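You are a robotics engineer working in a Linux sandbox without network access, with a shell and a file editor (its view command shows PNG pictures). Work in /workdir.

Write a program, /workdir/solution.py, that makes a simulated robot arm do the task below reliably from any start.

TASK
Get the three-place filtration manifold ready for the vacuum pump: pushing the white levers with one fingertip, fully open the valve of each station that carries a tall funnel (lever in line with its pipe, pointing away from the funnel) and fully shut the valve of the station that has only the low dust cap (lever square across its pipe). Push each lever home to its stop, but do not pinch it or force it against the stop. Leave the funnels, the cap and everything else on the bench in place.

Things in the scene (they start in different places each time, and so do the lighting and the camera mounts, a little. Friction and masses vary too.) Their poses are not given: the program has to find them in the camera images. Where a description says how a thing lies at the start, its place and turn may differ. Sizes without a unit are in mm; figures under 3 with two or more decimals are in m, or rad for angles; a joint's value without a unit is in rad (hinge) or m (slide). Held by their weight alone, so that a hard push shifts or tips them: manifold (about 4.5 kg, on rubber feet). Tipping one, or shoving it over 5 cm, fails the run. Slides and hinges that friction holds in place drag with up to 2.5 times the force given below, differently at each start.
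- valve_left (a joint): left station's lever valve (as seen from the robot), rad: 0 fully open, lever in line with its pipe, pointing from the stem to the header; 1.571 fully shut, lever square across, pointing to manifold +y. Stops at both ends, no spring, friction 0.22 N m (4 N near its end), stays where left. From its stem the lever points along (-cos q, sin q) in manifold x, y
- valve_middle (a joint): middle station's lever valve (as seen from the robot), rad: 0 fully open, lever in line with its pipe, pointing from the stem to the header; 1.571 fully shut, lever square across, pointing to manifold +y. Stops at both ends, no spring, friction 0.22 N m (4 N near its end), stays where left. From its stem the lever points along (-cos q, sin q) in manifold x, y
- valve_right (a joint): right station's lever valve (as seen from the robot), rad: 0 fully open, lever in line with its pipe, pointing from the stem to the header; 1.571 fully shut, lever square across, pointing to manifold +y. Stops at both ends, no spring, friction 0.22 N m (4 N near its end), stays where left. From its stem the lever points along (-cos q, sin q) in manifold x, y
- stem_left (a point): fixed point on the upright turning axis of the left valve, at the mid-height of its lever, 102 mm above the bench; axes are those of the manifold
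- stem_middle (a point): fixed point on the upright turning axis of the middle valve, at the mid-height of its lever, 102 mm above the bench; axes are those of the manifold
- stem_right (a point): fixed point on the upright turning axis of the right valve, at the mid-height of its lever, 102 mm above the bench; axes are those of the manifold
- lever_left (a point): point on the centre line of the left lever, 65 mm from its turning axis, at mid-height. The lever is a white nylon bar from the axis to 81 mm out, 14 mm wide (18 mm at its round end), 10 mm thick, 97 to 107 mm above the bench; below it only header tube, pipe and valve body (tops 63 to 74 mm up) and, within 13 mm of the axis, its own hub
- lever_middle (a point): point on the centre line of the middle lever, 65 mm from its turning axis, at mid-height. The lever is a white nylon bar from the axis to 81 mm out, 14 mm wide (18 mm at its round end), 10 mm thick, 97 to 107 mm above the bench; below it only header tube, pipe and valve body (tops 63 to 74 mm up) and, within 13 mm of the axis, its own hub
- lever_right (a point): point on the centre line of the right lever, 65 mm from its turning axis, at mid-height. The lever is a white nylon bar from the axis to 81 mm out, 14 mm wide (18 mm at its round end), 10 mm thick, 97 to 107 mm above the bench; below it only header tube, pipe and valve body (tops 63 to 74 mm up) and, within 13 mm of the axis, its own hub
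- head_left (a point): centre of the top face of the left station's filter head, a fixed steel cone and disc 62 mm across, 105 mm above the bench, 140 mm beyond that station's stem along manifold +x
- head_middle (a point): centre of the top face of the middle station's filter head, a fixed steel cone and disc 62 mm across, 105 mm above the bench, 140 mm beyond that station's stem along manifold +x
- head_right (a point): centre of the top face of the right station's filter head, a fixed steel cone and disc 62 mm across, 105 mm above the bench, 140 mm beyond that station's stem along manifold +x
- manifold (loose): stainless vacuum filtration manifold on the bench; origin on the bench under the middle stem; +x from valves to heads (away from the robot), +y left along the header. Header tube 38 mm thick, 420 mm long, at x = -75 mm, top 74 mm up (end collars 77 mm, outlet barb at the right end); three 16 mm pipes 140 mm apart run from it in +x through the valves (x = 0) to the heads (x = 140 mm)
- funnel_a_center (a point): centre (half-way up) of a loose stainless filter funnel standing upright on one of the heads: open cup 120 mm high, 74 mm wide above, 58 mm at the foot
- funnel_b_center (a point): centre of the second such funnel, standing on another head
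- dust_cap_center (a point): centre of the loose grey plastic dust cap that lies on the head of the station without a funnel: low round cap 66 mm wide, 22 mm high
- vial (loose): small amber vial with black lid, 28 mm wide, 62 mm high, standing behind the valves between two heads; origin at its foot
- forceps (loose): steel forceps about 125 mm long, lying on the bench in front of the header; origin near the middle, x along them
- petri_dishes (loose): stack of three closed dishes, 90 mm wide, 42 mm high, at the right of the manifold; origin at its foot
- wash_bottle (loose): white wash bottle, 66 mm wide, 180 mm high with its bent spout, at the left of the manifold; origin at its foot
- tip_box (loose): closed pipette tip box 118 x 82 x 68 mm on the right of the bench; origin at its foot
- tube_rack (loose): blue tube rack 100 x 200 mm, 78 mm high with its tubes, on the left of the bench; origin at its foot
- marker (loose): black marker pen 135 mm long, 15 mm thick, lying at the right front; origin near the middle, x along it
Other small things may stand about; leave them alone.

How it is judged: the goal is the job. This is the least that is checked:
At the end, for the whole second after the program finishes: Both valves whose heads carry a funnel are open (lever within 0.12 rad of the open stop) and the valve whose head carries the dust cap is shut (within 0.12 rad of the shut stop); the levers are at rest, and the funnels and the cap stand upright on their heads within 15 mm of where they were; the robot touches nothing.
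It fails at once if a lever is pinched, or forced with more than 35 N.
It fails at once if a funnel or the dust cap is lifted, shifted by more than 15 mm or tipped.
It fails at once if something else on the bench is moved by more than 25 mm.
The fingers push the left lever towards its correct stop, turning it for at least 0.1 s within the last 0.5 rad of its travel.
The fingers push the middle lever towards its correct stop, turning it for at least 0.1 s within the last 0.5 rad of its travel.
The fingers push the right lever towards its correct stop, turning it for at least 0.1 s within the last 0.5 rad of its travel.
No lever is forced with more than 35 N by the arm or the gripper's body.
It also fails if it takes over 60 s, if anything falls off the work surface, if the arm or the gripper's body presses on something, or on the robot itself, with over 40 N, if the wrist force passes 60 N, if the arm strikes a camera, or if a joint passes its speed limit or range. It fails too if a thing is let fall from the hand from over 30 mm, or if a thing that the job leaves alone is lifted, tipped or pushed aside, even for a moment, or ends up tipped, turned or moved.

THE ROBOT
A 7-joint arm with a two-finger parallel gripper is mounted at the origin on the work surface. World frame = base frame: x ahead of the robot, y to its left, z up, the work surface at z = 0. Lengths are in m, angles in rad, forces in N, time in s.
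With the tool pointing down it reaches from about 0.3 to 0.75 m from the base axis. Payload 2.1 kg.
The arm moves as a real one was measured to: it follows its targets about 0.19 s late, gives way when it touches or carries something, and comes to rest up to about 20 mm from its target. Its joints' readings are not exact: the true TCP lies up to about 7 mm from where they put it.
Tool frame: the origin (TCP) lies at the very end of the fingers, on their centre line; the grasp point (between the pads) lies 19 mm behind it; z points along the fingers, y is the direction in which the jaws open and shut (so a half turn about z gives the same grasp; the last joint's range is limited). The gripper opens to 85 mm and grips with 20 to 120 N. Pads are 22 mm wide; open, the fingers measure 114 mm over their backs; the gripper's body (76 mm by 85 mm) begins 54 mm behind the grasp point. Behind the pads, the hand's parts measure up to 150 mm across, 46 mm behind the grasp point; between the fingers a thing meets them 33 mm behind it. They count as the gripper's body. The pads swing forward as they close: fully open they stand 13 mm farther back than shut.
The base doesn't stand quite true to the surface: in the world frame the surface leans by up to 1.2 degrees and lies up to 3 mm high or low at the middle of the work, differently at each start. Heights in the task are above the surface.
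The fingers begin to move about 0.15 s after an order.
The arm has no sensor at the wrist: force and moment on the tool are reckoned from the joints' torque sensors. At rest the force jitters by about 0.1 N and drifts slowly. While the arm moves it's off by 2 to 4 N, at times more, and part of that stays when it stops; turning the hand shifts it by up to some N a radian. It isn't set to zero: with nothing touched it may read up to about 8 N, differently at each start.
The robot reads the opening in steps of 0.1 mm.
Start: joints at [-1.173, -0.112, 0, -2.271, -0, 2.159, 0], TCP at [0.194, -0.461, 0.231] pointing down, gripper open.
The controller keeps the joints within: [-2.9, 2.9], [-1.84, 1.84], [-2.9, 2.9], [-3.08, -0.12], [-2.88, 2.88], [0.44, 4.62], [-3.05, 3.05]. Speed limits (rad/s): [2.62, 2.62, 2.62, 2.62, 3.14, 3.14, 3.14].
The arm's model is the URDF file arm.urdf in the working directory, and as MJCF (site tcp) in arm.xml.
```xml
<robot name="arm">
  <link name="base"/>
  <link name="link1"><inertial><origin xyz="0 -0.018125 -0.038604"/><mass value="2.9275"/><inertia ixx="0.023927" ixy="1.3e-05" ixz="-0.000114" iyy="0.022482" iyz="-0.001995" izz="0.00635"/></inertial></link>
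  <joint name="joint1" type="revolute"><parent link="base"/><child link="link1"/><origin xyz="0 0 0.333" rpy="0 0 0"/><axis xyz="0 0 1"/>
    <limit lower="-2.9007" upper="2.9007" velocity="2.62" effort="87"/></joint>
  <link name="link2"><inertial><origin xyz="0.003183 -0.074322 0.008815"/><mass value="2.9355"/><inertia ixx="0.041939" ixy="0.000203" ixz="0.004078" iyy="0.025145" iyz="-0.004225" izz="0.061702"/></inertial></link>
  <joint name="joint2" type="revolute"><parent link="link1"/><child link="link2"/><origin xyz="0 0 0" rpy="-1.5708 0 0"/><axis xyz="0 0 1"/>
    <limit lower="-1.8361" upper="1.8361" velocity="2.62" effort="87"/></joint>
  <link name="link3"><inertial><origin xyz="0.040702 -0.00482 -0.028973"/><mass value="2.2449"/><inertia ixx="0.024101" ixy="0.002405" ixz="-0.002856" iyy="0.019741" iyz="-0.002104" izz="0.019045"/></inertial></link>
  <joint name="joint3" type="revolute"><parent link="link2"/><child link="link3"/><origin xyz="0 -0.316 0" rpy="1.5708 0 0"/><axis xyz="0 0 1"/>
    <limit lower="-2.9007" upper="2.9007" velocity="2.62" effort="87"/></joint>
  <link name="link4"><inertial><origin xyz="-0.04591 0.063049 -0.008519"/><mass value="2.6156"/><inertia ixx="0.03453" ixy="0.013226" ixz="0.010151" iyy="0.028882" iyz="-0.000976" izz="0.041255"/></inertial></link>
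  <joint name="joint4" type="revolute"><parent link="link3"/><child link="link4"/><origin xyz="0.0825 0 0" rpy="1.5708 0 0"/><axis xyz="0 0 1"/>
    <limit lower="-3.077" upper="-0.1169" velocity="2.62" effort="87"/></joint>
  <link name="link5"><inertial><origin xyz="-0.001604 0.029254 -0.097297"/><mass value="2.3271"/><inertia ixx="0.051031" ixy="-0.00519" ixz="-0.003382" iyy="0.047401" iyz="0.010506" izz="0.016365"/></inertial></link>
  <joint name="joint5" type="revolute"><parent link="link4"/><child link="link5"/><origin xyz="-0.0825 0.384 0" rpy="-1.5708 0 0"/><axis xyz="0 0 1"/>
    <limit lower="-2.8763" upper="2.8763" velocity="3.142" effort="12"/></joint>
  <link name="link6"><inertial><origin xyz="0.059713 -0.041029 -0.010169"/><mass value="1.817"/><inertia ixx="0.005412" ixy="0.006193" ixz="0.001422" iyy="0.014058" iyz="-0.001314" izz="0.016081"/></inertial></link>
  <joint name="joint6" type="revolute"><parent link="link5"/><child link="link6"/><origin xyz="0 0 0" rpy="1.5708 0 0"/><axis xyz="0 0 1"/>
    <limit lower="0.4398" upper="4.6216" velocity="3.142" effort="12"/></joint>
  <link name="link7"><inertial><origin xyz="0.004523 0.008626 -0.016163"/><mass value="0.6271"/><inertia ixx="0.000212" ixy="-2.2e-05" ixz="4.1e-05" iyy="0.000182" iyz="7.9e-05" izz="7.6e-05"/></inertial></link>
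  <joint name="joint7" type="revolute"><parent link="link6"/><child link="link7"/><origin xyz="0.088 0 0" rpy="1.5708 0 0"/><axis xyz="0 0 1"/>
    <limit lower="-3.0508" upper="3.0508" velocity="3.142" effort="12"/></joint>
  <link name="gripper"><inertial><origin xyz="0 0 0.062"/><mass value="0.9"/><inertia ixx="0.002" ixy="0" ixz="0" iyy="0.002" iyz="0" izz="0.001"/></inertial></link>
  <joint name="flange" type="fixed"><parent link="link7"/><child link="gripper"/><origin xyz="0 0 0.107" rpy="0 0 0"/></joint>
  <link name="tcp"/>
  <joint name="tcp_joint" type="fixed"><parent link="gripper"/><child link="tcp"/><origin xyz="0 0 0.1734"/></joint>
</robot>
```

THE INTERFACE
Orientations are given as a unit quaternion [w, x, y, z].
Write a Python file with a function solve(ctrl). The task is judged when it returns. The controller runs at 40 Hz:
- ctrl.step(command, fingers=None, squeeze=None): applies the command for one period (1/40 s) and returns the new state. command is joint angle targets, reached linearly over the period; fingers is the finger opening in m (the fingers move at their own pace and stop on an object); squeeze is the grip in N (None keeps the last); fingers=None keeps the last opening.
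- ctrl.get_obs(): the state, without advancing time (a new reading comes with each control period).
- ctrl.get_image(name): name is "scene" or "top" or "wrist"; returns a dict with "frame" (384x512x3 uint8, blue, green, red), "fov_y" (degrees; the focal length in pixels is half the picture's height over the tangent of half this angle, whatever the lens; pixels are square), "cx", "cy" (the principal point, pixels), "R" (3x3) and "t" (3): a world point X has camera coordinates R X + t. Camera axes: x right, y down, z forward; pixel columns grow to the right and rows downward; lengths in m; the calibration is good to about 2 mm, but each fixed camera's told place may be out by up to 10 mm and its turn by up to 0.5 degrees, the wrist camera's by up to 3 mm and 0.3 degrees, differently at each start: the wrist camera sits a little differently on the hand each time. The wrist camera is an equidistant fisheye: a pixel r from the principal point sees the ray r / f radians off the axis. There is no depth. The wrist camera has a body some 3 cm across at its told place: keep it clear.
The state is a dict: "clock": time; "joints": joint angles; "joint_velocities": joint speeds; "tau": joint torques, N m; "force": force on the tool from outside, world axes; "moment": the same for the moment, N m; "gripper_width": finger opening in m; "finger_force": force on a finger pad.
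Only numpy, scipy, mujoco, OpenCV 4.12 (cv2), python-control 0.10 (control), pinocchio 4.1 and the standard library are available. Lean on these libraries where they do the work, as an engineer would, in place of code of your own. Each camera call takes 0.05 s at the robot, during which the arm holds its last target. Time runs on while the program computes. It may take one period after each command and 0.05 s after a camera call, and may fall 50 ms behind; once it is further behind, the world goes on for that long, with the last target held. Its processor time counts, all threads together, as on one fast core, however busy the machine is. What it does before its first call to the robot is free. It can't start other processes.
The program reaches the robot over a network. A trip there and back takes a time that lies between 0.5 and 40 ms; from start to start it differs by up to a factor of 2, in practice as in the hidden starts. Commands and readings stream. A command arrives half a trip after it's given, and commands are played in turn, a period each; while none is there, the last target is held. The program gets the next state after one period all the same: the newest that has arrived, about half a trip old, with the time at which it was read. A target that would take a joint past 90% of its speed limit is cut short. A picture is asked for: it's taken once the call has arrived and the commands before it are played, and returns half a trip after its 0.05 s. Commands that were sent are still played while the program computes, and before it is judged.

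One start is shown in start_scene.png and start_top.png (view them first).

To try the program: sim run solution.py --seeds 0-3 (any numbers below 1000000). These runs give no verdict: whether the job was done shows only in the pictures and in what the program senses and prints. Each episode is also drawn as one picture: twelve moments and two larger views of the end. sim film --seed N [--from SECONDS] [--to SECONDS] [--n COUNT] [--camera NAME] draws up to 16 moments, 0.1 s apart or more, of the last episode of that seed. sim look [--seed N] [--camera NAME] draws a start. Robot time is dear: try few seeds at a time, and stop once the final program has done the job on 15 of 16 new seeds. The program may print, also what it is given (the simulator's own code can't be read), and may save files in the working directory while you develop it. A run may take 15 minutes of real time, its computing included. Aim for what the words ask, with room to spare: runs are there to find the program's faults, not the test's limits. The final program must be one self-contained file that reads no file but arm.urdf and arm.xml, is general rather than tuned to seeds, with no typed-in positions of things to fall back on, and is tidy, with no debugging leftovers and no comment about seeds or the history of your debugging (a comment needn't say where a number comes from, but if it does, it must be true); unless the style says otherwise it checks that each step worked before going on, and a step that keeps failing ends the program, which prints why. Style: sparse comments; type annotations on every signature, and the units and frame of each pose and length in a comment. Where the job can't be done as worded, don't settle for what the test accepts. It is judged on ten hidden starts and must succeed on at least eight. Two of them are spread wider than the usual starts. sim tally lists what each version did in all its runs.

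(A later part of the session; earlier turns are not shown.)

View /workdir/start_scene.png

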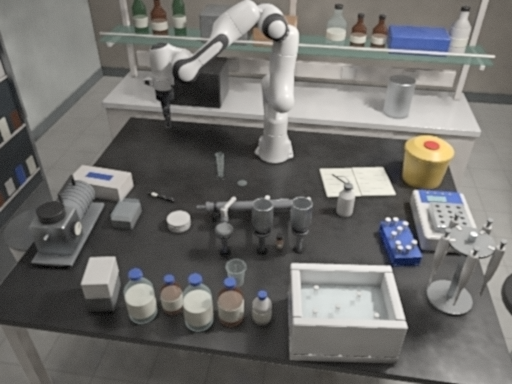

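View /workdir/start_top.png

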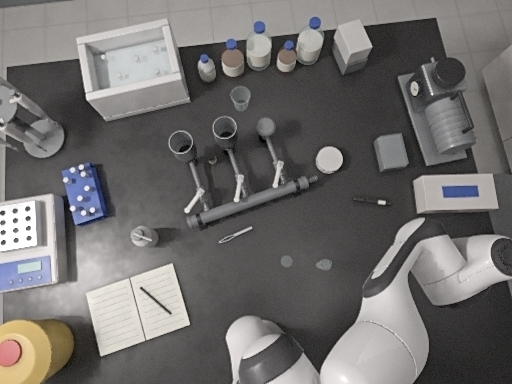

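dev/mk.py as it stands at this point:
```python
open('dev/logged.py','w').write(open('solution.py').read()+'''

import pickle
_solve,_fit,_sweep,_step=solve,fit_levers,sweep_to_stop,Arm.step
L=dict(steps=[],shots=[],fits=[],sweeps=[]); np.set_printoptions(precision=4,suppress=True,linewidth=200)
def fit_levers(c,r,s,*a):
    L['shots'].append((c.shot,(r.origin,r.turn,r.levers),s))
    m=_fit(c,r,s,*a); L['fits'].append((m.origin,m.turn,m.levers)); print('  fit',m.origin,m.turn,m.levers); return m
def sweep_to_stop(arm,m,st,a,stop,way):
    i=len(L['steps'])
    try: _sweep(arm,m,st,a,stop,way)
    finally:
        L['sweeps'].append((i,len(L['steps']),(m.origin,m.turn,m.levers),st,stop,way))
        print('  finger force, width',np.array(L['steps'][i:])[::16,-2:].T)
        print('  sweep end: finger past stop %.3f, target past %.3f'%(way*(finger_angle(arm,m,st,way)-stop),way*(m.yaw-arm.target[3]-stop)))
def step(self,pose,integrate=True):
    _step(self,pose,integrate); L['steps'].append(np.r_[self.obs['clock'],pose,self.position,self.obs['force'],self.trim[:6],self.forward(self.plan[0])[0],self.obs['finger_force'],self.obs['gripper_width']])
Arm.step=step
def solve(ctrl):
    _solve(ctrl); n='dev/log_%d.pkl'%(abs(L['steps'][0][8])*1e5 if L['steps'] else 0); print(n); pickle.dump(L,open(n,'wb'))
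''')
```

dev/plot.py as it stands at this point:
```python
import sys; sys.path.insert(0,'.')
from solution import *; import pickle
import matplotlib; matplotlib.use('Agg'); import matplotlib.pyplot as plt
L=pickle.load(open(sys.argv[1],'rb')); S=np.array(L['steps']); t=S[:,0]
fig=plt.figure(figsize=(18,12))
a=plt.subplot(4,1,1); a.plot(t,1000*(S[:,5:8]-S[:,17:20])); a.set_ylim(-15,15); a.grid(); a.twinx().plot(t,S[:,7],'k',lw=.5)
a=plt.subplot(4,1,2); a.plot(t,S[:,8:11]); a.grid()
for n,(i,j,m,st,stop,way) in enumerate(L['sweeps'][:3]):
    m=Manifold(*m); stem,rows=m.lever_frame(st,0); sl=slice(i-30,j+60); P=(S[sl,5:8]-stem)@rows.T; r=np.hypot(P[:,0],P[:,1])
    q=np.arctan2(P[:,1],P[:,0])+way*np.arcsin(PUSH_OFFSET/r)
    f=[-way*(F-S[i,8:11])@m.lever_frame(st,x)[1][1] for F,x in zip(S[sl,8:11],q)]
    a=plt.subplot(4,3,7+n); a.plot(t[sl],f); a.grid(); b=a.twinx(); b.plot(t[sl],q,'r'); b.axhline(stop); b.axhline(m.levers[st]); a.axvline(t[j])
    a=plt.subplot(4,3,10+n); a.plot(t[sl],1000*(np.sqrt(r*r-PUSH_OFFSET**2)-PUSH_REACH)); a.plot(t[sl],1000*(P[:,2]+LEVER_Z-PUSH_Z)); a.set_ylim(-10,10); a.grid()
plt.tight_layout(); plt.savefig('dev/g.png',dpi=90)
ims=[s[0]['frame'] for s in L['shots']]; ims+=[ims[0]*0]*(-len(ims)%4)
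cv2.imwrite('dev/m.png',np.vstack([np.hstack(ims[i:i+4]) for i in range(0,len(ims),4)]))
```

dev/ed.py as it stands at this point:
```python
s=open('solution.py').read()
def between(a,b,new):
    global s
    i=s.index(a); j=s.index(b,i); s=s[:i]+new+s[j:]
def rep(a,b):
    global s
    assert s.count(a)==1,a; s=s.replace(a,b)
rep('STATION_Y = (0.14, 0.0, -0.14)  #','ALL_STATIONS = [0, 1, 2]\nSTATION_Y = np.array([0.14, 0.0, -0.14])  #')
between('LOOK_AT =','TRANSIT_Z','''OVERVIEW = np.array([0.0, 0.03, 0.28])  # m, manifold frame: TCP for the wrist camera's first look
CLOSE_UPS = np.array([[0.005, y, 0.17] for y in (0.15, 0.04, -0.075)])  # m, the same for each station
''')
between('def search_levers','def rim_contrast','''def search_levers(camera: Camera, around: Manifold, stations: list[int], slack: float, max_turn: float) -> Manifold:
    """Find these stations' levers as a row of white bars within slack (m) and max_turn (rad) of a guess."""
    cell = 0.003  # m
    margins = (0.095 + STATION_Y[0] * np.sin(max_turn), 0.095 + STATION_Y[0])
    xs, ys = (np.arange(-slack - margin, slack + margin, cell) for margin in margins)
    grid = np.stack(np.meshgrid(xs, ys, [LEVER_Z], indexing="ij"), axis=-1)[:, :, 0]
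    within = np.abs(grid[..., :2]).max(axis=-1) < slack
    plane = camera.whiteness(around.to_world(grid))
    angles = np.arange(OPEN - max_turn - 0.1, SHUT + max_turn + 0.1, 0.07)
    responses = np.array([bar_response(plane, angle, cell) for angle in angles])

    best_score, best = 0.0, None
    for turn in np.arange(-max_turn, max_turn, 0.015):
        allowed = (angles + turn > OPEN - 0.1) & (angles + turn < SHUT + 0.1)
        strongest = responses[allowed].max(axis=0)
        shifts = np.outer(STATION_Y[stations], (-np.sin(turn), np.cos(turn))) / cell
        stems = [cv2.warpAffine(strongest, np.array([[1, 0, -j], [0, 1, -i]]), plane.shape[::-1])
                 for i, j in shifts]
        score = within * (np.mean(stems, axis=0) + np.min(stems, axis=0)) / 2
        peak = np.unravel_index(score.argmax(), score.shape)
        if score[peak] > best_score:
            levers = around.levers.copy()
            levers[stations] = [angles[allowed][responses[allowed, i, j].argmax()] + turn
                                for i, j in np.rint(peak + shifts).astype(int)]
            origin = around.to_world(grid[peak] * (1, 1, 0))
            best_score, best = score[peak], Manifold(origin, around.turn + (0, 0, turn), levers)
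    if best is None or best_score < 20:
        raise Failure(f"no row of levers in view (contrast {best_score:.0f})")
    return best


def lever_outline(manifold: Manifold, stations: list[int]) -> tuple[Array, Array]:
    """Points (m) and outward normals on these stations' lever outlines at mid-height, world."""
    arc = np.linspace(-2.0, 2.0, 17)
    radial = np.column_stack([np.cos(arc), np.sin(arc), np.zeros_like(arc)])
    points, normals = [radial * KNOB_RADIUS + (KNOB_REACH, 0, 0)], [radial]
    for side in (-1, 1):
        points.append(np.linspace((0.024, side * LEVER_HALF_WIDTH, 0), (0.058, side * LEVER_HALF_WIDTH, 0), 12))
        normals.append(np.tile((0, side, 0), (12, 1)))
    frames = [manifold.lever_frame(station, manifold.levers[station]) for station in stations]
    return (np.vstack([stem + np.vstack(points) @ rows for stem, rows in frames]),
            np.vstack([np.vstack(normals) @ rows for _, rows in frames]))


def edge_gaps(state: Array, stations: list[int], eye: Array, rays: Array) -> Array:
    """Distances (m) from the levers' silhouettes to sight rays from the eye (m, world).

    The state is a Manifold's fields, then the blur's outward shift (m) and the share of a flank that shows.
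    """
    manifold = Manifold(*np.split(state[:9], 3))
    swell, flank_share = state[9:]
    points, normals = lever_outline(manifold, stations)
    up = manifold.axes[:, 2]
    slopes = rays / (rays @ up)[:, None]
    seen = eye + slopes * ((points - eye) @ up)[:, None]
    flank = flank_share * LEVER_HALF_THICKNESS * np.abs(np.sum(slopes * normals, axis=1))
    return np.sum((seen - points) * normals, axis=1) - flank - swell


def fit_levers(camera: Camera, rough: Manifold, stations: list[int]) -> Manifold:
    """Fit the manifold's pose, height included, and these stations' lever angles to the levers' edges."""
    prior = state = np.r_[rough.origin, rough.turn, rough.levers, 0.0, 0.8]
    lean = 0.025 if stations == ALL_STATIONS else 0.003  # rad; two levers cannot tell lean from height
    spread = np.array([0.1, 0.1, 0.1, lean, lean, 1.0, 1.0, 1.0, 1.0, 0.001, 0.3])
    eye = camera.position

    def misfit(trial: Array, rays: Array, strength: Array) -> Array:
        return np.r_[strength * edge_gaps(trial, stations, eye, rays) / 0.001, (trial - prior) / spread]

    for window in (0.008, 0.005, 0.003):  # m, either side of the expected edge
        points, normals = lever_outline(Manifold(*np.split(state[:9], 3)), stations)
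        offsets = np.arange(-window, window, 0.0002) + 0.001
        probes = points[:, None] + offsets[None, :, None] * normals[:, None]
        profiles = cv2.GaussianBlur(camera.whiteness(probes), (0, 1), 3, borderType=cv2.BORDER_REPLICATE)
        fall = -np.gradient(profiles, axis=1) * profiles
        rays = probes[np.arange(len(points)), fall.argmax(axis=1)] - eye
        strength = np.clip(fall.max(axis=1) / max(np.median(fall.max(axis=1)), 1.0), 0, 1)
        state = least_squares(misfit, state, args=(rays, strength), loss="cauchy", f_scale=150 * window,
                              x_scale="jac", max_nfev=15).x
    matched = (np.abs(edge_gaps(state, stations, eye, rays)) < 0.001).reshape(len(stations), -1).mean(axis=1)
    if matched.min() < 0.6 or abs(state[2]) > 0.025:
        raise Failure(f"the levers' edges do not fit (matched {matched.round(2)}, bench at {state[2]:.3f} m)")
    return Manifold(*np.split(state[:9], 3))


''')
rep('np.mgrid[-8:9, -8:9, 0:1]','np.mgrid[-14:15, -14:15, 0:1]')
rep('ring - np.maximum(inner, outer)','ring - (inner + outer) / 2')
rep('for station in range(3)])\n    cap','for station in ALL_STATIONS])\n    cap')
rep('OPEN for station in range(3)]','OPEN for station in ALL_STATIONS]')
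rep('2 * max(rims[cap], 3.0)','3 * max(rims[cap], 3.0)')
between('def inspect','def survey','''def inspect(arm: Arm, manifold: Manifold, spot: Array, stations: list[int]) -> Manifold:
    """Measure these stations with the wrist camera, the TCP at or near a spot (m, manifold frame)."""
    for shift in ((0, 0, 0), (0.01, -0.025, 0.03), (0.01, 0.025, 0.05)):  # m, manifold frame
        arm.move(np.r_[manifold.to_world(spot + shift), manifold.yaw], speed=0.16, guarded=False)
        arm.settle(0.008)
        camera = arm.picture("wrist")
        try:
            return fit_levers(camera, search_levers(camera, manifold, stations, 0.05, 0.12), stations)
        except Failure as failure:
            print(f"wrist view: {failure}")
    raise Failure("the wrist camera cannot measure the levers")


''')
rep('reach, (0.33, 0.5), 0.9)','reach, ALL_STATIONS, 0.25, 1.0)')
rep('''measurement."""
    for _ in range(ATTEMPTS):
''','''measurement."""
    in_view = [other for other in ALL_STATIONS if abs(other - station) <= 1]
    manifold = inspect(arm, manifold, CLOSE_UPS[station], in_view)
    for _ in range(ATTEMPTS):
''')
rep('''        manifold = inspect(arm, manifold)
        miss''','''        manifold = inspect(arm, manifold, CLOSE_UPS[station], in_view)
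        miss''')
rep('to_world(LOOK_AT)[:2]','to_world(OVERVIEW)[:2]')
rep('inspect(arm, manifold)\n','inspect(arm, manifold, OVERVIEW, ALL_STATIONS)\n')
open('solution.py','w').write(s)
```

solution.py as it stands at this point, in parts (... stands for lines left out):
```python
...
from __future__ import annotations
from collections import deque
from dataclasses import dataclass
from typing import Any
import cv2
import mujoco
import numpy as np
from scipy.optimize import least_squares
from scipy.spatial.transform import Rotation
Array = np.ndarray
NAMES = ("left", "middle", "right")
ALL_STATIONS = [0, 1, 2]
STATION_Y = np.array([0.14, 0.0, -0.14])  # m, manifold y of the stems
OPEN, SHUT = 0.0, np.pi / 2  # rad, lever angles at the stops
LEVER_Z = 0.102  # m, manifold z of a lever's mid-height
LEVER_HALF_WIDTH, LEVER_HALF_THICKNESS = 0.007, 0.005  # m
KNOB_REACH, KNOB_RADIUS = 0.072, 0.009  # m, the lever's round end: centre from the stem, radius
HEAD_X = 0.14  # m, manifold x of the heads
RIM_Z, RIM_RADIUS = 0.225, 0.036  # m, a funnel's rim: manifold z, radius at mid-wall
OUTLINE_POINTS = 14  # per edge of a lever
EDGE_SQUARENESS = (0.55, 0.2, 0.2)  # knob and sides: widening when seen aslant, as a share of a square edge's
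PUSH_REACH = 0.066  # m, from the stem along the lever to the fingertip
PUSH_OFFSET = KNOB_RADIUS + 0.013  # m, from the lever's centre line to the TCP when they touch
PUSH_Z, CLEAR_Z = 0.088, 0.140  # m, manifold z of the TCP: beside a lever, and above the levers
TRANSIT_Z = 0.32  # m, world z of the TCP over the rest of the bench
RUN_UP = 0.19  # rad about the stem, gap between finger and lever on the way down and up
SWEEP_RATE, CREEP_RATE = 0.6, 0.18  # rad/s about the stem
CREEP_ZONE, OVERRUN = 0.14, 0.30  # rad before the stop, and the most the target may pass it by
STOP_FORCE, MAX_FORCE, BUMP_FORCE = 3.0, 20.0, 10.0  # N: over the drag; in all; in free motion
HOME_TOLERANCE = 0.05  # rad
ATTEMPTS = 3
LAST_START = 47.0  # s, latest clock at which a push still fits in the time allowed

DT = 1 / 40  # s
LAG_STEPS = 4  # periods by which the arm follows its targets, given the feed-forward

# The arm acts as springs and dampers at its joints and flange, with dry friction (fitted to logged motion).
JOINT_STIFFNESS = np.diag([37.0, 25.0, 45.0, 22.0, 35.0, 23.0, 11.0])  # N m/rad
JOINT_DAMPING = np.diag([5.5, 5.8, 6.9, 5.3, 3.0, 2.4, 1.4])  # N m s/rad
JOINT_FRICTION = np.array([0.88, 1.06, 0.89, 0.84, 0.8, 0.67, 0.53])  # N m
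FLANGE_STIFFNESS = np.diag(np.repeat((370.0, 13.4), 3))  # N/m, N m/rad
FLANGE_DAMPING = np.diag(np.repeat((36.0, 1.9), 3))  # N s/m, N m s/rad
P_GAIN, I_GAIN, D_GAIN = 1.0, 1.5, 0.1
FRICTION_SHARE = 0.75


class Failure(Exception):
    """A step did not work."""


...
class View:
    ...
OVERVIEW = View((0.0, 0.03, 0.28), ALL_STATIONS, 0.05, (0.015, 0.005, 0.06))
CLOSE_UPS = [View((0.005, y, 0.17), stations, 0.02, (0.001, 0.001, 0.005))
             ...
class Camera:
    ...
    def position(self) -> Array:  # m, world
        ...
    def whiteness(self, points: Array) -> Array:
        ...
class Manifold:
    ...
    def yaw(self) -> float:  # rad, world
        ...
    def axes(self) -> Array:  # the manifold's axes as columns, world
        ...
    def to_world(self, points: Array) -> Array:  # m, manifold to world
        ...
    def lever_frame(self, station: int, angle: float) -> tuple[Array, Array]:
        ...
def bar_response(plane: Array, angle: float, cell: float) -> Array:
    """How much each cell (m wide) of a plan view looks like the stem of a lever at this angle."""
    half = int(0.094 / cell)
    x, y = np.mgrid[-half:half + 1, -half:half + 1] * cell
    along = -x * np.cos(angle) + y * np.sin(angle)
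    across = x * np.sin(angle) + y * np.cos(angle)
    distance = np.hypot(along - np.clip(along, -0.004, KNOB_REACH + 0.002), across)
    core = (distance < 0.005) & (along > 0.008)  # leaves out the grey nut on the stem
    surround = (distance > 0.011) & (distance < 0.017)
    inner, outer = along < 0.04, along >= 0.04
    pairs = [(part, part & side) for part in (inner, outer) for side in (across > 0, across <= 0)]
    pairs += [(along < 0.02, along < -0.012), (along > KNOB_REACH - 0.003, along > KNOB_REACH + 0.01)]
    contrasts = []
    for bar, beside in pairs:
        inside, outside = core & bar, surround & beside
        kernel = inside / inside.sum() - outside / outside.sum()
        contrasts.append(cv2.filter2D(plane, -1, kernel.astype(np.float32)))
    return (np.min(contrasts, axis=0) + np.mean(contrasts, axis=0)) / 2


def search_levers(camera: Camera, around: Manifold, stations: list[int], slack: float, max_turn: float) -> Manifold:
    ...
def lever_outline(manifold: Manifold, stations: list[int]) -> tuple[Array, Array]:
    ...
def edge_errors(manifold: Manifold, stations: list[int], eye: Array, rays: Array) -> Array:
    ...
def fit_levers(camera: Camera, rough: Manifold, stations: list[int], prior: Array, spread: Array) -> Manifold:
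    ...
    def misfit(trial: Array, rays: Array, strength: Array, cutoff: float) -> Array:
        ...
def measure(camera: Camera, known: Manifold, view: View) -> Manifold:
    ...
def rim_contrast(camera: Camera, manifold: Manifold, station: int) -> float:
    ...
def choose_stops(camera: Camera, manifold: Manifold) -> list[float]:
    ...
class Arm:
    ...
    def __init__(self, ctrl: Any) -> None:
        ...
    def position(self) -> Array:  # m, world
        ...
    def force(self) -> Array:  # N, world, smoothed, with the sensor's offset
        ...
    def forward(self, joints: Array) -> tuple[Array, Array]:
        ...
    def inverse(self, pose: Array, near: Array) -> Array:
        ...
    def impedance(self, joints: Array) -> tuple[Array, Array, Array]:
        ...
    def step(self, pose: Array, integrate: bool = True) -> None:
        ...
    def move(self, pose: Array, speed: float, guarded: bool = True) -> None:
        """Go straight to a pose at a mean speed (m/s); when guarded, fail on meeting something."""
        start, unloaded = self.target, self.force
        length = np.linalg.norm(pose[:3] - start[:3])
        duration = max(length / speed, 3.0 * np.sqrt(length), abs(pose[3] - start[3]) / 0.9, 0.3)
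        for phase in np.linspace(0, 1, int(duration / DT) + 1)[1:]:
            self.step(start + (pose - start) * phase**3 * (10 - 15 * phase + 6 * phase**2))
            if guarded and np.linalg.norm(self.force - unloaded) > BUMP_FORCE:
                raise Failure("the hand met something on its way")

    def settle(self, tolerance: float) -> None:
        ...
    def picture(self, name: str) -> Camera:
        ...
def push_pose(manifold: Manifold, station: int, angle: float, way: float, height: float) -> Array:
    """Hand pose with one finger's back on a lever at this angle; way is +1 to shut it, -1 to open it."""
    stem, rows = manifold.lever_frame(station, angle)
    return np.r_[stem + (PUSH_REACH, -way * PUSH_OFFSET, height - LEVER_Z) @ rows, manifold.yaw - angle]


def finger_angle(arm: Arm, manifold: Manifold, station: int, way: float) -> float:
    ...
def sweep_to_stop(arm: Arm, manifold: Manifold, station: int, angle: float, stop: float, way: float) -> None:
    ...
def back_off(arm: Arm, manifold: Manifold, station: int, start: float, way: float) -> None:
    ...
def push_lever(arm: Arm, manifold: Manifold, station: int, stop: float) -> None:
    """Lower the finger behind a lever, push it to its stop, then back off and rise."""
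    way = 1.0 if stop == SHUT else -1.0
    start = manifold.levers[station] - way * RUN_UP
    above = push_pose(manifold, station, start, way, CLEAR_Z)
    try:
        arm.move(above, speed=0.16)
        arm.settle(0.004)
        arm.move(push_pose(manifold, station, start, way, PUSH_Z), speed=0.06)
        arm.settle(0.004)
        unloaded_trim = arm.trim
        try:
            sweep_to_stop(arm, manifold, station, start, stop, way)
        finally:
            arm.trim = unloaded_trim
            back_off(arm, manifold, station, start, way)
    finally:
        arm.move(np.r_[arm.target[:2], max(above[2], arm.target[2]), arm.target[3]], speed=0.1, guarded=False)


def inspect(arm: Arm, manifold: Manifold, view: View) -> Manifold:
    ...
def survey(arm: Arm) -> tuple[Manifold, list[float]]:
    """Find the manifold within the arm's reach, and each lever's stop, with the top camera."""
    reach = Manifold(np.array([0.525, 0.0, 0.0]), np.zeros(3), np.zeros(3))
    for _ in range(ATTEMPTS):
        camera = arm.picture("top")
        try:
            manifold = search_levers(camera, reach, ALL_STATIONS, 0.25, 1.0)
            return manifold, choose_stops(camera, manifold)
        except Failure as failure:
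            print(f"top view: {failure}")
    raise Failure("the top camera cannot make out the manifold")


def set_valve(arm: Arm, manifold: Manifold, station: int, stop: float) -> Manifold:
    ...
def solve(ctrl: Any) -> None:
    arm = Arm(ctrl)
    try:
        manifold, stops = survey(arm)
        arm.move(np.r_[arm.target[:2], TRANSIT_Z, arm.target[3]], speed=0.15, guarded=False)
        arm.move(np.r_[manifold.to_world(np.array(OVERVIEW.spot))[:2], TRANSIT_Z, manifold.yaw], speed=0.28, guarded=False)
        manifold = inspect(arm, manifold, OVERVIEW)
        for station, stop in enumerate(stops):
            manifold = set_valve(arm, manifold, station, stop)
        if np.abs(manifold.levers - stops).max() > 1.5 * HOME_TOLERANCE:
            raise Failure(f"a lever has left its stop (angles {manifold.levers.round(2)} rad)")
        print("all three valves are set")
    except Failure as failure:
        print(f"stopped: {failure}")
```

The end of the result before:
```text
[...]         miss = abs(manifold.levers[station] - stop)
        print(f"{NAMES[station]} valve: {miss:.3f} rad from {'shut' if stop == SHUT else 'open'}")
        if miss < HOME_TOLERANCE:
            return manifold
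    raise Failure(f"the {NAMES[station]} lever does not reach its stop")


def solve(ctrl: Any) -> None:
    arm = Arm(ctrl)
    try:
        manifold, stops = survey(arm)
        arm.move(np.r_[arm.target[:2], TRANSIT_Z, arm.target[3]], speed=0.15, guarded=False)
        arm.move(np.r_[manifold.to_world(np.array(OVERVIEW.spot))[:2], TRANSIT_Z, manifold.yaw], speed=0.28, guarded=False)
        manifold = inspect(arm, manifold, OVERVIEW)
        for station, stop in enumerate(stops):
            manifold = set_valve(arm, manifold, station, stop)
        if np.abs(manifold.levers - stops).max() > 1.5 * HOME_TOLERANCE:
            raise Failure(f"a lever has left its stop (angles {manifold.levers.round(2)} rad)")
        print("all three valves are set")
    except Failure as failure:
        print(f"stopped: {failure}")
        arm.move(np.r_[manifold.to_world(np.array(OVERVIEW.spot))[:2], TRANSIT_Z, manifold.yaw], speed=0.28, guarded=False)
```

```bash
cd /workdir; cat > dev/ed8.py <<'E'
exec(open('dev/ed.py').read().split("rep('STATION_Y")[0])
rep('HOME_TOLERANCE = 0.05','TURN_DRIFT = 4.0  # N/rad, allowed for the shift of the force reading as the hand turns\nHOME_TOLERANCE = 0.05')
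rep('''            if guarded and np.linalg.norm(self.force - unloaded) > BUMP_FORCE:''','''            allowed = BUMP_FORCE + TURN_DRIFT * abs(self.target[3] - start[3])
            if guarded and np.linalg.norm(self.force - unloaded) > allowed:''')
rep('''        arm.move(np.r_[manifold.to_world(np.array(OVERVIEW.spot))[:2], TRANSIT_Z, manifold.yaw], speed=0.28, guarded=False)''','''        overhead = manifold.to_world(np.array(OVERVIEW.spot))  # m, world
        arm.move(np.r_[overhead[:2], TRANSIT_Z, manifold.yaw], speed=0.28, guarded=False)''')
rep('1.0, 1.5, 0.1\nFRICTION_SHARE = 0.75','1.0, 1.5, 0.1  # rad of command per rad, per rad s and per rad/s of error\nFRICTION_SHARE = 0.75  # offsetting all of it would make a lightly rubbing joint hunt')
rep('  # offsetting all of it would make a lightly rubbing joint hunt','  # of the friction, fed forward')
rep('''"""Hand pose with one finger's back on a lever at this angle; way is +1 to shut it, -1 to open it."""''','''"""Hand pose (m, rad, world) with one finger's back on a lever at this angle (rad).

    The TCP is at this height (m, manifold z). The way is +1 to shut the valve and -1 to open it.
    """''')
rep("above = push_pose(manifold, station, start, way, CLEAR_Z)","above = push_pose(manifold, station, start, way, CLEAR_Z)  # m and rad, world")
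rep("    reach = Manifold(np.array([0.525, 0.0, 0.0]), np.zeros(3), np.zeros(3))","    reach = Manifold(np.array([0.525, 0.0, 0.0]), np.zeros(3), np.zeros(3))  # m, world: middle of the arm's reach")
rep("-> Array:\n    \"\"\"How much each cell (m wide) of a plan view looks like the stem of a lever at this angle.","-> Array:\n    \"\"\"How much each cell (m wide) of a plan view looks like the stem of a lever at this angle (rad).")
open('solution.py','w').write(s)
E
python dev/ed8.py; awk 'length>120' solution.py; sim run solution.py --seeds 1000-1003
```

```text
seed 1000: ran (38.51 s, 4.85 s of it while the program computed)
  peaks (forces smoothed over 0.04 s; joint_speed as a share of its limit): {'wrist_N': 11.37, 'joint_speed': 0.62}
  printed:
    left valve: 0.002 rad from shut
    middle valve: 0.006 rad from open
    right valve: 0.002 rad from open
    all three valves are set
seed 1001: ran (34.47 s, 4.54 s of it while the program computed)
  peaks (forces smoothed over 0.04 s; joint_speed as a share of its limit): {'wrist_N': 11.88, 'joint_speed': 0.61}
  printed:
    left valve: 0.014 rad from shut
    middle valve: 0.006 rad from open
    right valve: 0.009 rad from open
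    all three valves are set
seed 1002: ran (36.68 s, 4.57 s of it while the program computed)
  peaks (forces smoothed over 0.04 s; joint_speed as a share of its limit): {'wrist_N': 16.25, 'joint_speed': 0.61}
  printed:
    left valve: 0.002 rad from open
    middle valve: 0.012 rad from open
    right valve: 0.006 rad from shut
    all three valves are set
seed 1003: ran (36.43 s, 5.03 s of it while the program computed)
  peaks (forces smoothed over 0.04 s; joint_speed as a share of its limit): {'wrist_N': 11.29, 'joint_speed': 0.61}
  printed:
    left valve: 0.013 rad from shut
    middle valve: 0.007 rad from open
    right valve: 0.003 rad from open
    all three valves are set
seed 1000 drawn, picture: /workdir/pics/film_15_1000.png
seed 1001 drawn, picture: /workdir/pics/film_15_1001.png
seed 1002 drawn, picture: /workdir/pics/film_15_1002.png
seed 1003 drawn, picture: /workdir/pics/film_15_1003.png
4 run
```

```bash
cd /workdir; sim run solution.py --seeds 1004-1009 | grep -v drawn
```

```text
seed 1004: ran (35.7 s, 4.42 s of it while the program computed)
  peaks (forces smoothed over 0.04 s; joint_speed as a share of its limit): {'wrist_N': 11.72, 'joint_speed': 0.61}
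  printed:
    left valve: 0.006 rad from shut
    middle valve: 0.005 rad from open
    right valve: 0.000 rad from open
    all three valves are set
seed 1005: ran (41.29 s, 5.54 s of it while the program computed)
  peaks (forces smoothed over 0.04 s; joint_speed as a share of its limit): {'wrist_N': 12.92, 'joint_speed': 0.62}
  printed:
    wrist view: the levers' edges do not fit (knob 29%, all 60%, bench at -0.019 m)
    wrist view: the levers' edges do not fit (knob 43%, all 71%, bench at -0.021 m)
    wrist view: the levers' edges do not fit (knob 50%, all 83%, bench at -0.006 m)
    wrist view: the levers' edges do not fit (knob 36%, all 62%, bench at -0.013 m)
    left valve: 0.000 rad from open
    middle valve: 0.003 rad from open
    right valve: 0.008 rad from shut
    all three valves are set
seed 1006: ran (38.85 s, 4.67 s of it while the program computed)
  peaks (forces smoothed over 0.04 s; joint_speed as a share of its limit): {'wrist_N': 13.58, 'joint_speed': 0.59}
  printed:
    left valve: 0.002 rad from open
    middle valve: 0.002 rad from open
    right valve: 0.005 rad from shut
    all three valves are set
seed 1007: ran (37.91 s, 4.55 s of it while the program computed)
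  peaks (forces smoothed over 0.04 s; joint_speed as a share of its limit): {'wrist_N': 15.12, 'joint_speed': 0.61}
  printed:
    left valve: 0.007 rad from open
    middle valve: 0.003 rad from shut
    right valve: 0.001 rad from open
    all three valves are set
seed 1008: ran (34.72 s, 4.46 s of it while the program computed)
  peaks (forces smoothed over 0.04 s; joint_speed as a share of its limit): {'wrist_N': 10.81, 'joint_speed': 0.65}
  printed:
    left valve: 0.003 rad from open
    middle valve: 0.010 rad from open
    right valve: 0.001 rad from shut
    all three valves are set
seed 1009: ran (34.58 s, 4.45 s of it while the program computed)
  peaks (forces smoothed over 0.04 s; joint_speed as a share of its limit): {'wrist_N': 13.31, 'joint_speed': 0.63}
  printed:
    left valve: 0.005 rad from shut
    middle valve: 0.003 rad from open
    right valve: 0.003 rad from open
    all three valves are set
6 run
```

```bash
cd /workdir; python dev/mk.py; sim run dev/logged.py --seeds 1005; python dev/plot.py $(ls -t dev/log_*|head -1)
```

View /workdir/dev/m.png

```text
seed 1005: ran (41.29 s, 5.54 s of it while the program computed)
  peaks (forces smoothed over 0.04 s; joint_speed as a share of its limit): {'wrist_N': 12.92, 'joint_speed': 0.62}
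  printed:
    wrist view: the levers' edges do not fit (knob 29%, all 60%, bench at -0.019 m)
    wrist view: the levers' edges do not fit (knob 43%, all 71%, bench at -0.021 m)
      fit [ 0.5076 -0.08   -0.0062] [-0.0076  0.0004 -0.4551] [1.1373 0.5735 1.1911]
    wrist view: the levers' edges do not fit (knob 50%, all 83%, bench at -0.006 m)
    wrist view: the levers' edges do not fit (knob 36%, all 62%, bench at -0.013 m)
      fit [ 0.5085 -0.0733 -0.002 ] [-0.0076  0.0004 -0.4536] [1.0999 0.5587 1.1911]
      finger force, width [[ 0.      0.      2.3132  2.2588  2.1079  2.1146  2.0507  2.0214  3.115 ]
     [ 0.      0.     -0.     -0.     -0.     -0.     -0.     -0.     -0.    ]]
      sweep end: finger past stop -0.017, target past 0.064
      fit [ 0.5098 -0.071  -0.0026] [-0.0077  0.0004 -0.4518] [0.0004 0.5526 1.1911]
    left valve: 0.000 rad from open
      fit [ 0.5108 -0.0717 -0.0054] [-0.0077  0.0004 -0.4506] [0.0125 0.5568 1.194 ]
      finger force, width [[ 0.      0.      3.3788  3.3083  3.2267  3.1748  3.1464]
     [ 0.      0.     -0.     -0.     -0.     -0.     -0.    ]]
      sweep end: finger past stop 0.010, target past 0.101
      fit [ 0.511  -0.0713 -0.0058] [-0.0077  0.0004 -0.4495] [ 0.0118 -0.0034  1.1916]
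    middle valve: 0.003 rad from open
      fit [ 0.5121 -0.0716 -0.009 ] [-0.0077  0.0004 -0.4489] [0.0118 0.0211 1.1977]
      finger force, width [[ 0.      0.      2.327   2.3483  2.3605  2.3538  3.2513]
     [ 0.      0.     -0.     -0.     -0.     -0.     -0.    ]]
      sweep end: finger past stop 0.047, target past 0.147
      fit [ 0.5124 -0.0712 -0.0092] [-0.0077  0.0004 -0.4475] [0.0118 0.0194 1.5791]
    right valve: 0.008 rad from shut
    all three valves are set
    dev/log_411901.pkl
seed 1005 drawn, picture: /workdir/pics/film_22_1005.png
1 run
```

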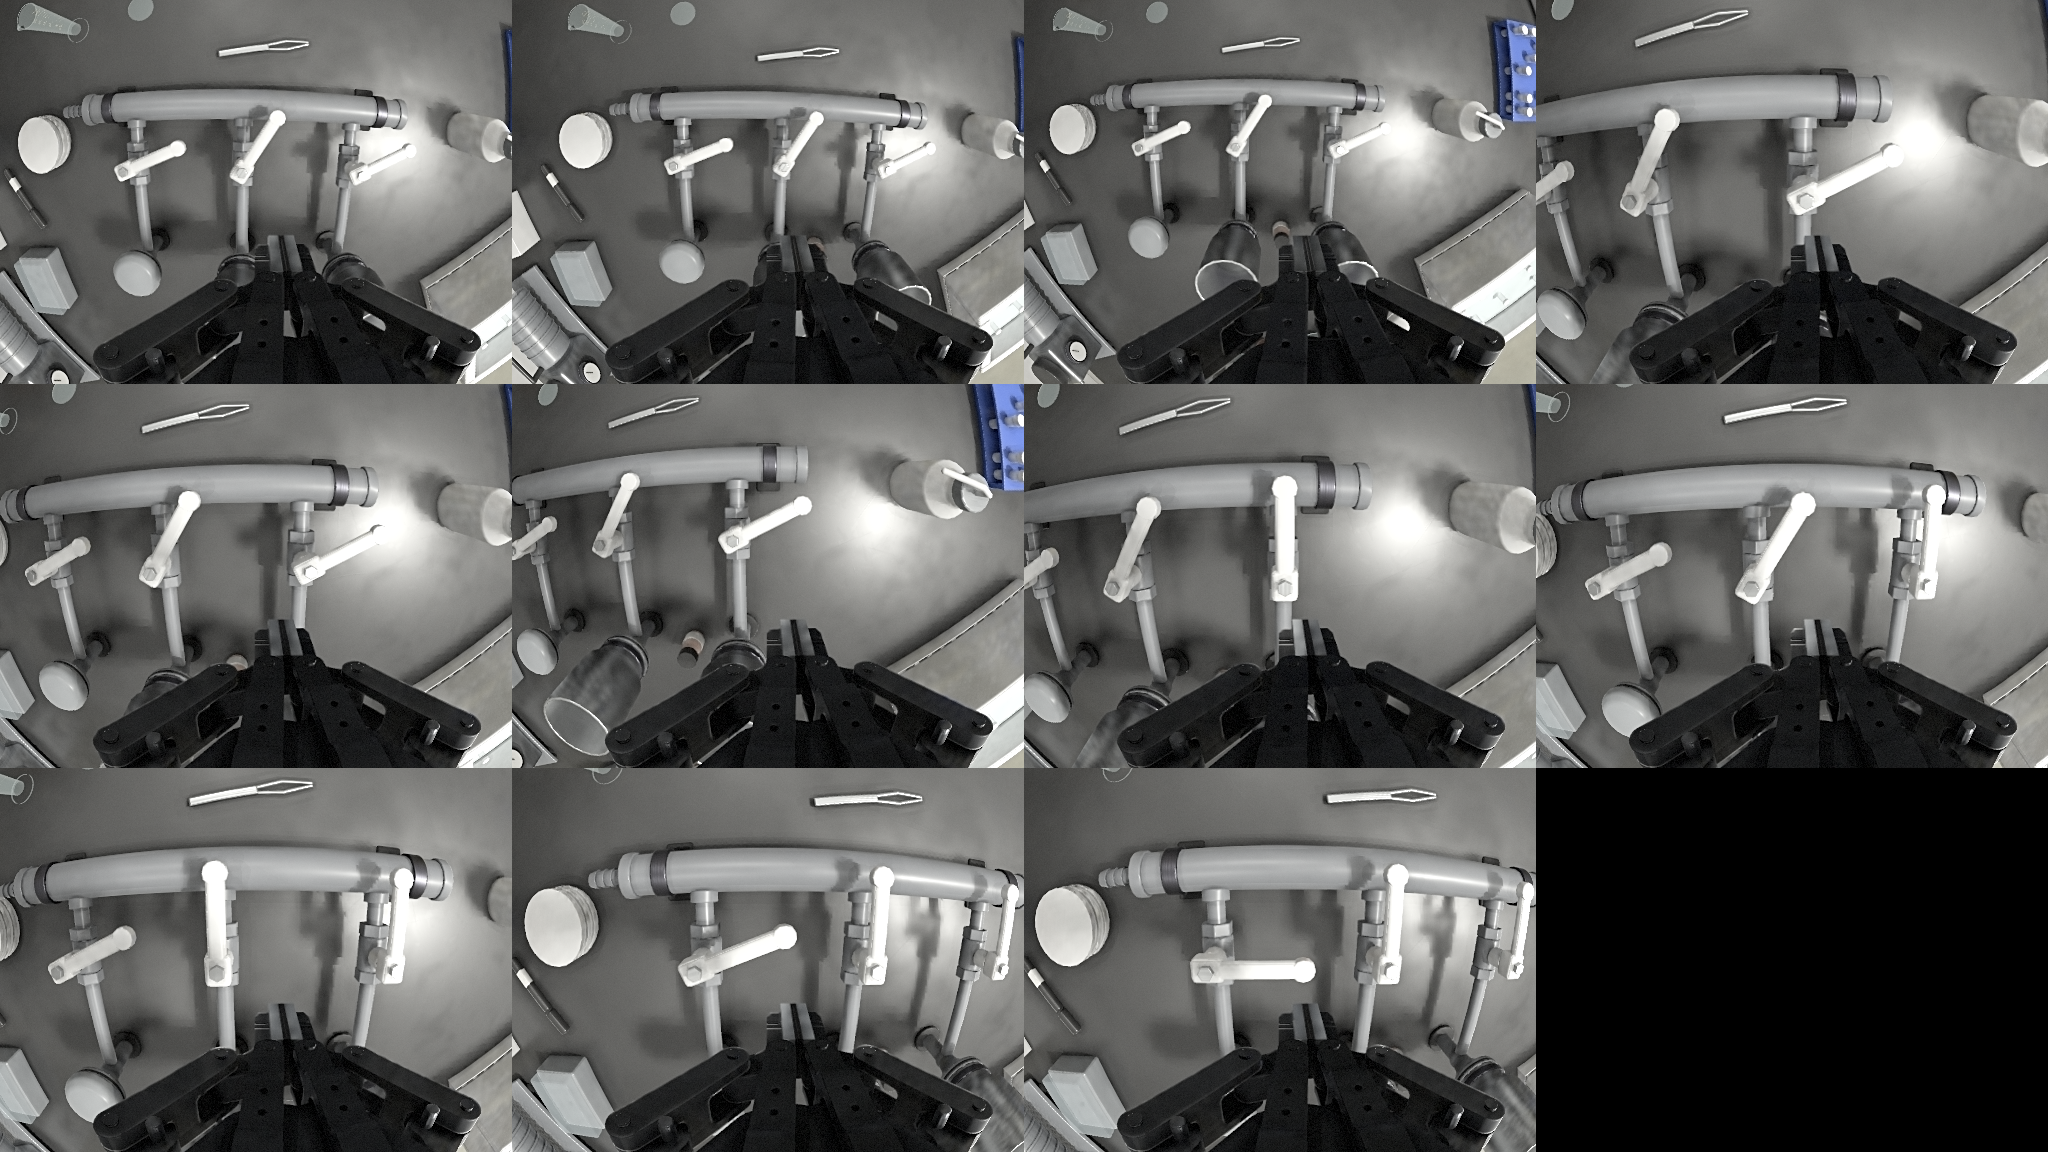

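```bash
cd /workdir; sim run solution.py --seeds 1010-1015 | grep -v drawn; sim tally solution.py; python - <<'E'
import cv2,glob,numpy as np
T=[];U=[]
for s in range(1000,1016):
    im=cv2.imread(sorted(glob.glob(f'pics/film_*_{s}.png'))[0]); w=im[735:1085,0:600].copy(); cv2.putText(w,str(s),(5,25),0,.8,(0,255,255),2); T.append(cv2.resize(w,(500,292)))
    a=np.hstack([im[60:180,70:240],im[510:630,970:1140]]); U.append(cv2.resize(a,(500,176)))
T=[np.vstack(p) for p in zip(T,U)]
cv2.imwrite('dev/m.png',np.vstack([np.hstack(T[i:i+4]) for i in range(0,16,4)]))
E
```

View /workdir/dev/m.png

```text
seed 1010: ran (34.78 s, 4.27 s of it while the program computed)
  peaks (forces smoothed over 0.04 s; joint_speed as a share of its limit): {'wrist_N': 13.51, 'joint_speed': 0.61}
  printed:
    left valve: 0.000 rad from open
    middle valve: 0.001 rad from shut
    right valve: 0.002 rad from open
    all three valves are set
seed 1011: ran (35.19 s, 4.39 s of it while the program computed)
  peaks (forces smoothed over 0.04 s; joint_speed as a share of its limit): {'wrist_N': 16.77, 'joint_speed': 0.61}
  printed:
    left valve: 0.004 rad from shut
    middle valve: 0.002 rad from open
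    right valve: 0.011 rad from open
    all three valves are set
seed 1012: ran (37.32 s, 4.34 s of it while the program computed)
  peaks (forces smoothed over 0.04 s; joint_speed as a share of its limit): {'wrist_N': 15.21, 'joint_speed': 0.61}
  printed:
    left valve: 0.001 rad from shut
    middle valve: 0.001 rad from open
    right valve: 0.008 rad from open
    all three valves are set
seed 1013: ran (36.17 s, 4.42 s of it while the program computed)
  peaks (forces smoothed over 0.04 s; joint_speed as a share of its limit): {'wrist_N': 13.93, 'joint_speed': 0.6}
  printed:
    left valve: 0.010 rad from open
    middle valve: 0.006 rad from open
    right valve: 0.009 rad from shut
    all three valves are set
seed 1014: ran (37.98 s, 4.79 s of it while the program computed)
  peaks (forces smoothed over 0.04 s; joint_speed as a share of its limit): {'wrist_N': 13.28, 'joint_speed': 0.6}
  printed:
    left valve: 0.007 rad from open
    middle valve: 0.013 rad from open
    right valve: 0.001 rad from shut
    all three valves are set
seed 1015: ran (36.03 s, 3.96 s of it while the program computed)
  peaks (forces smoothed over 0.04 s; joint_speed as a share of its limit): {'wrist_N': 14.65, 'joint_speed': 0.58}
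  printed:
    left valve: 0.001 rad from open
    middle valve: 0.001 rad from open
    right valve: 0.006 rad from shut
    all three valves are set
6 run
version 1, dev/probe0.py: 1 runs, on seeds 0; peak wrist force 0 N, highest fall 0 mm, largest shift of a thing to be left alone 0 mm
version 2, dev/probe1.py: 1 runs, on seeds 0; peak wrist force 1 N, highest fall 0 mm, largest shift of a thing to be left alone 0 mm
version 3, dev/logged.py: 1 runs, on seeds 0; peak wrist force 15 N, highest fall 0 mm, largest shift of a thing to be left alone 0 mm
version 4, dev/logged.py: 2 runs, on seeds 0-1; peak wrist force 14 N, highest fall 0 mm, largest shift of a thing to be left alone 0 mm
version 5, dev/logged.py: 4 runs, on seeds 19-22; peak wrist force 13 N, highest fall 0 mm, largest shift of a thing to be left alone 0 mm
version 6, dev/logged.py: 2 runs, on seeds 63,80; peak wrist force 14 N, highest fall 0 mm, largest shift of a thing to be left alone 0 mm
version 7, solution.py as it stands: 16 runs, on seeds 1000-1015; peak wrist force 17 N, highest fall 0 mm, largest shift of a thing to be left alone 0 mm
version 8, dev/logged.py: 1 runs, on seeds 1005; peak wrist force 13 N, highest fall 0 mm, largest shift of a thing to be left alone 0 mm
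```

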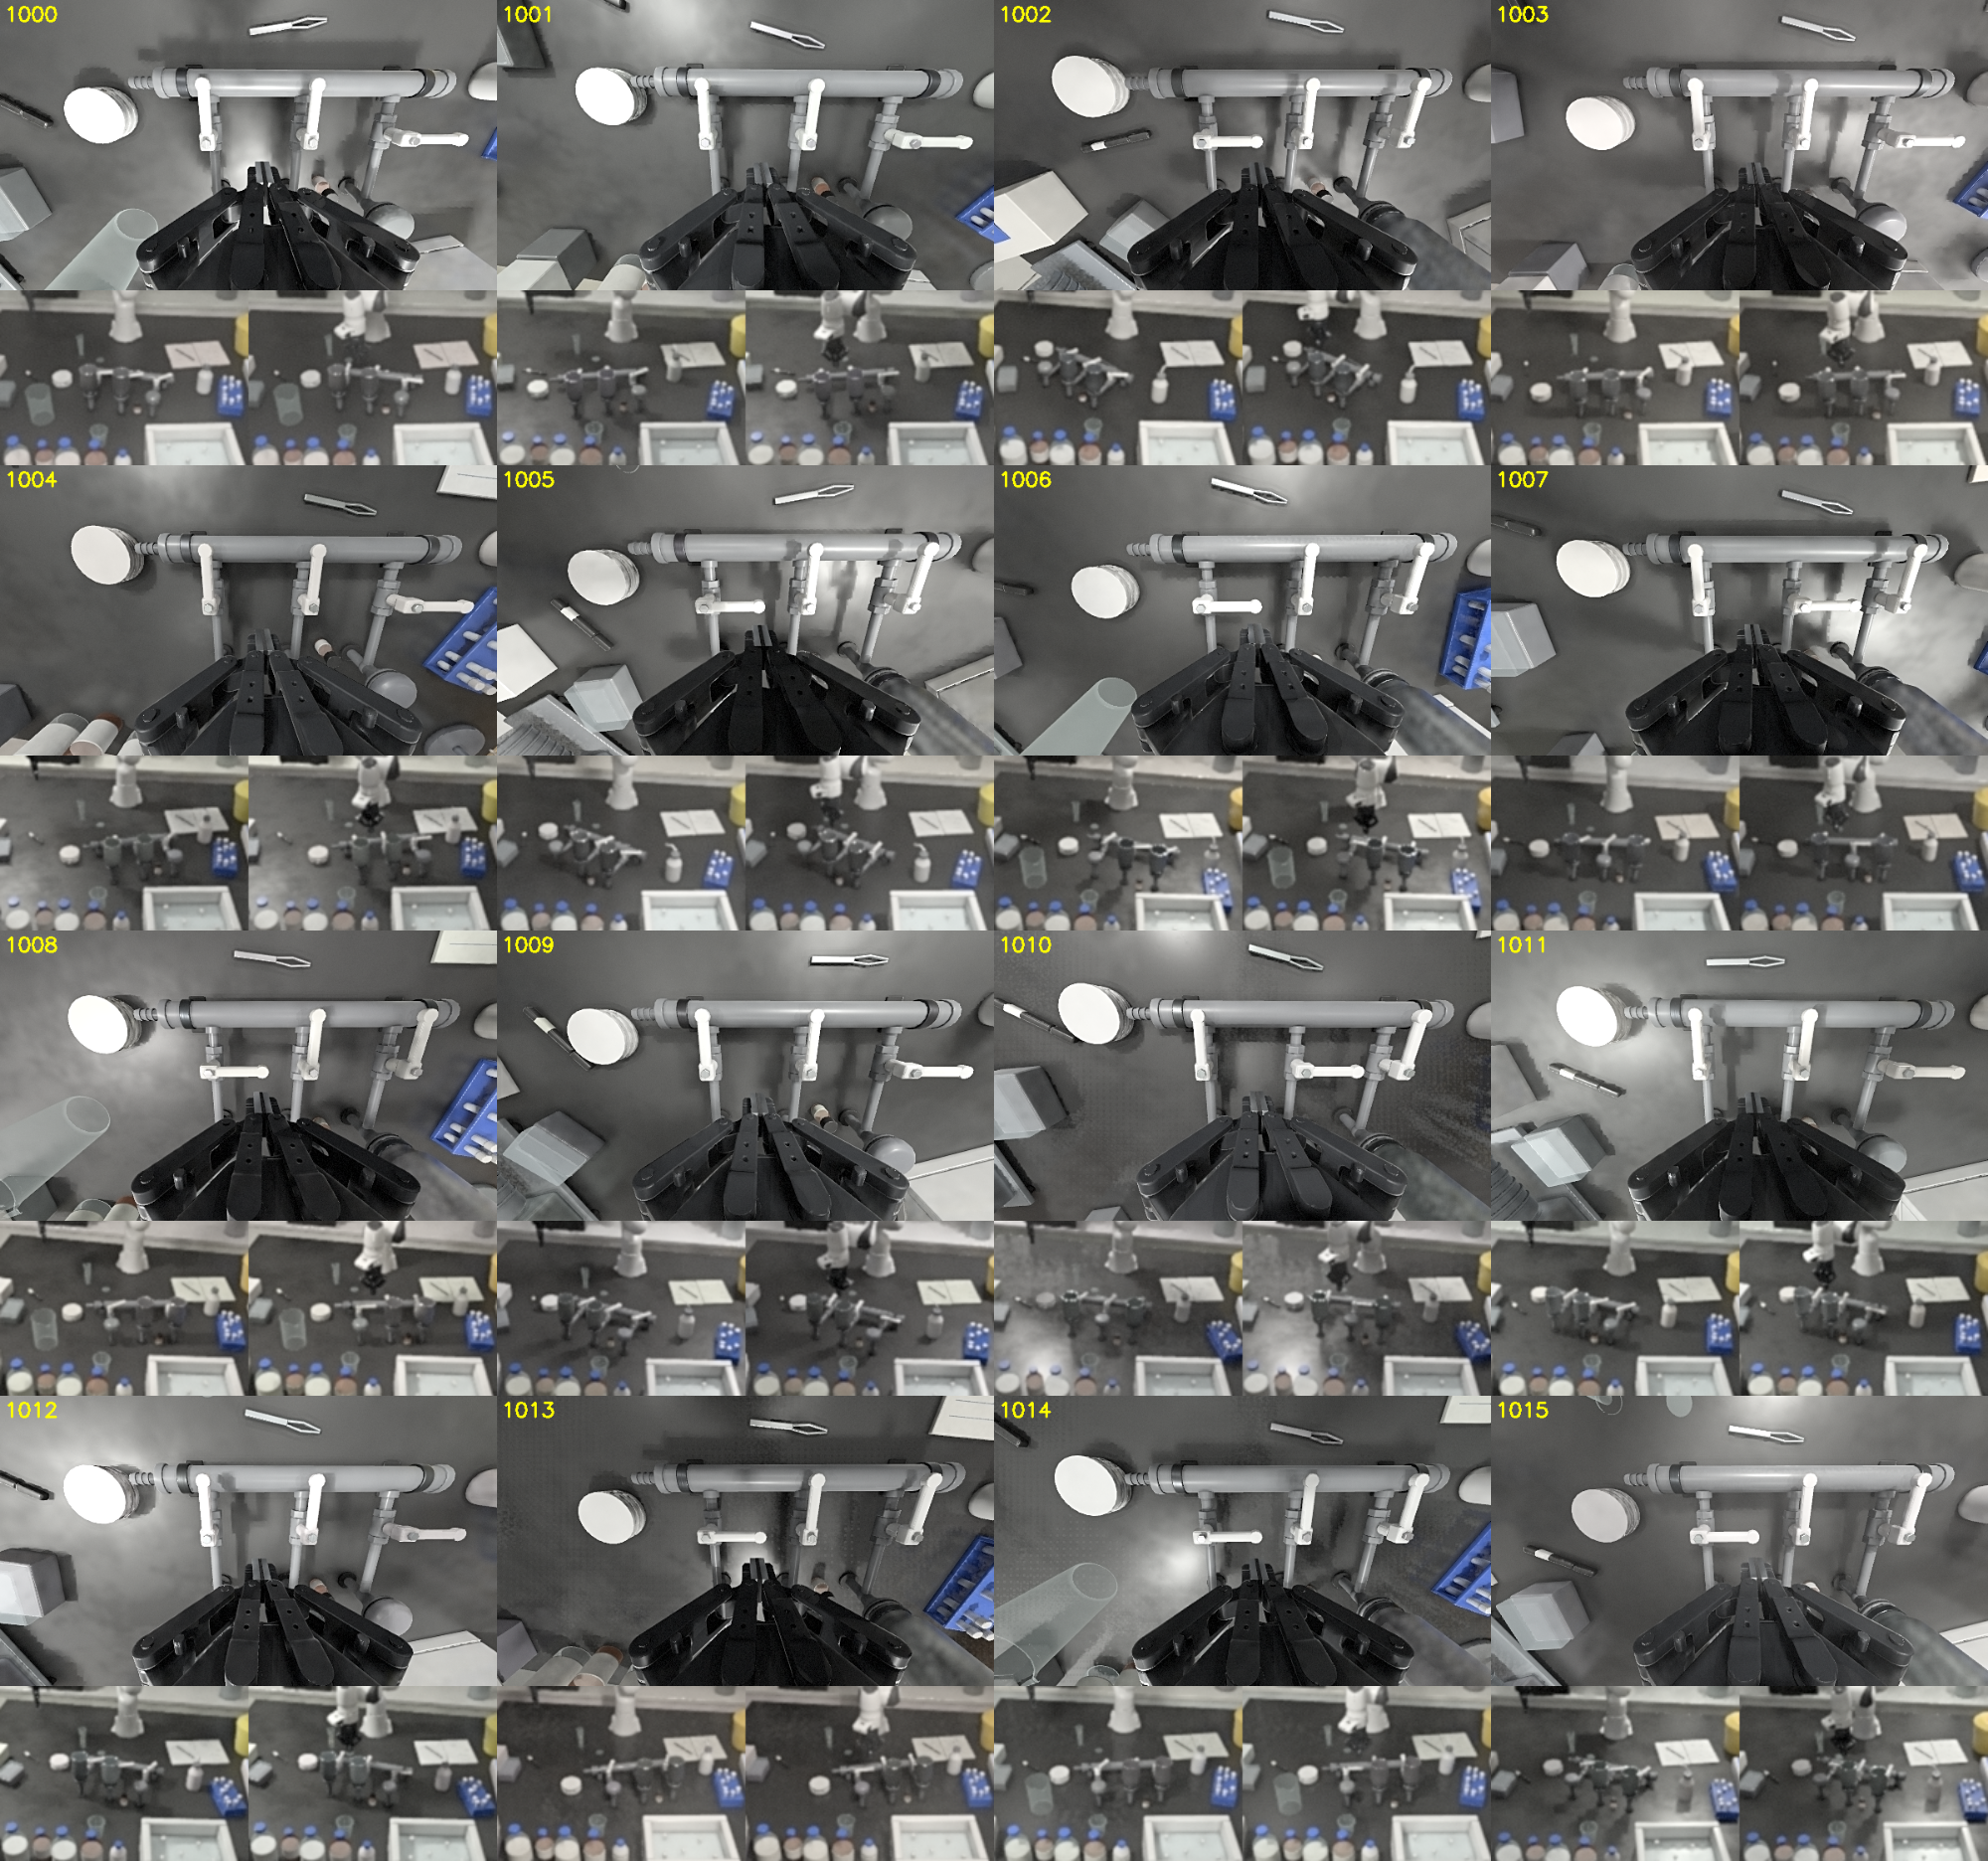

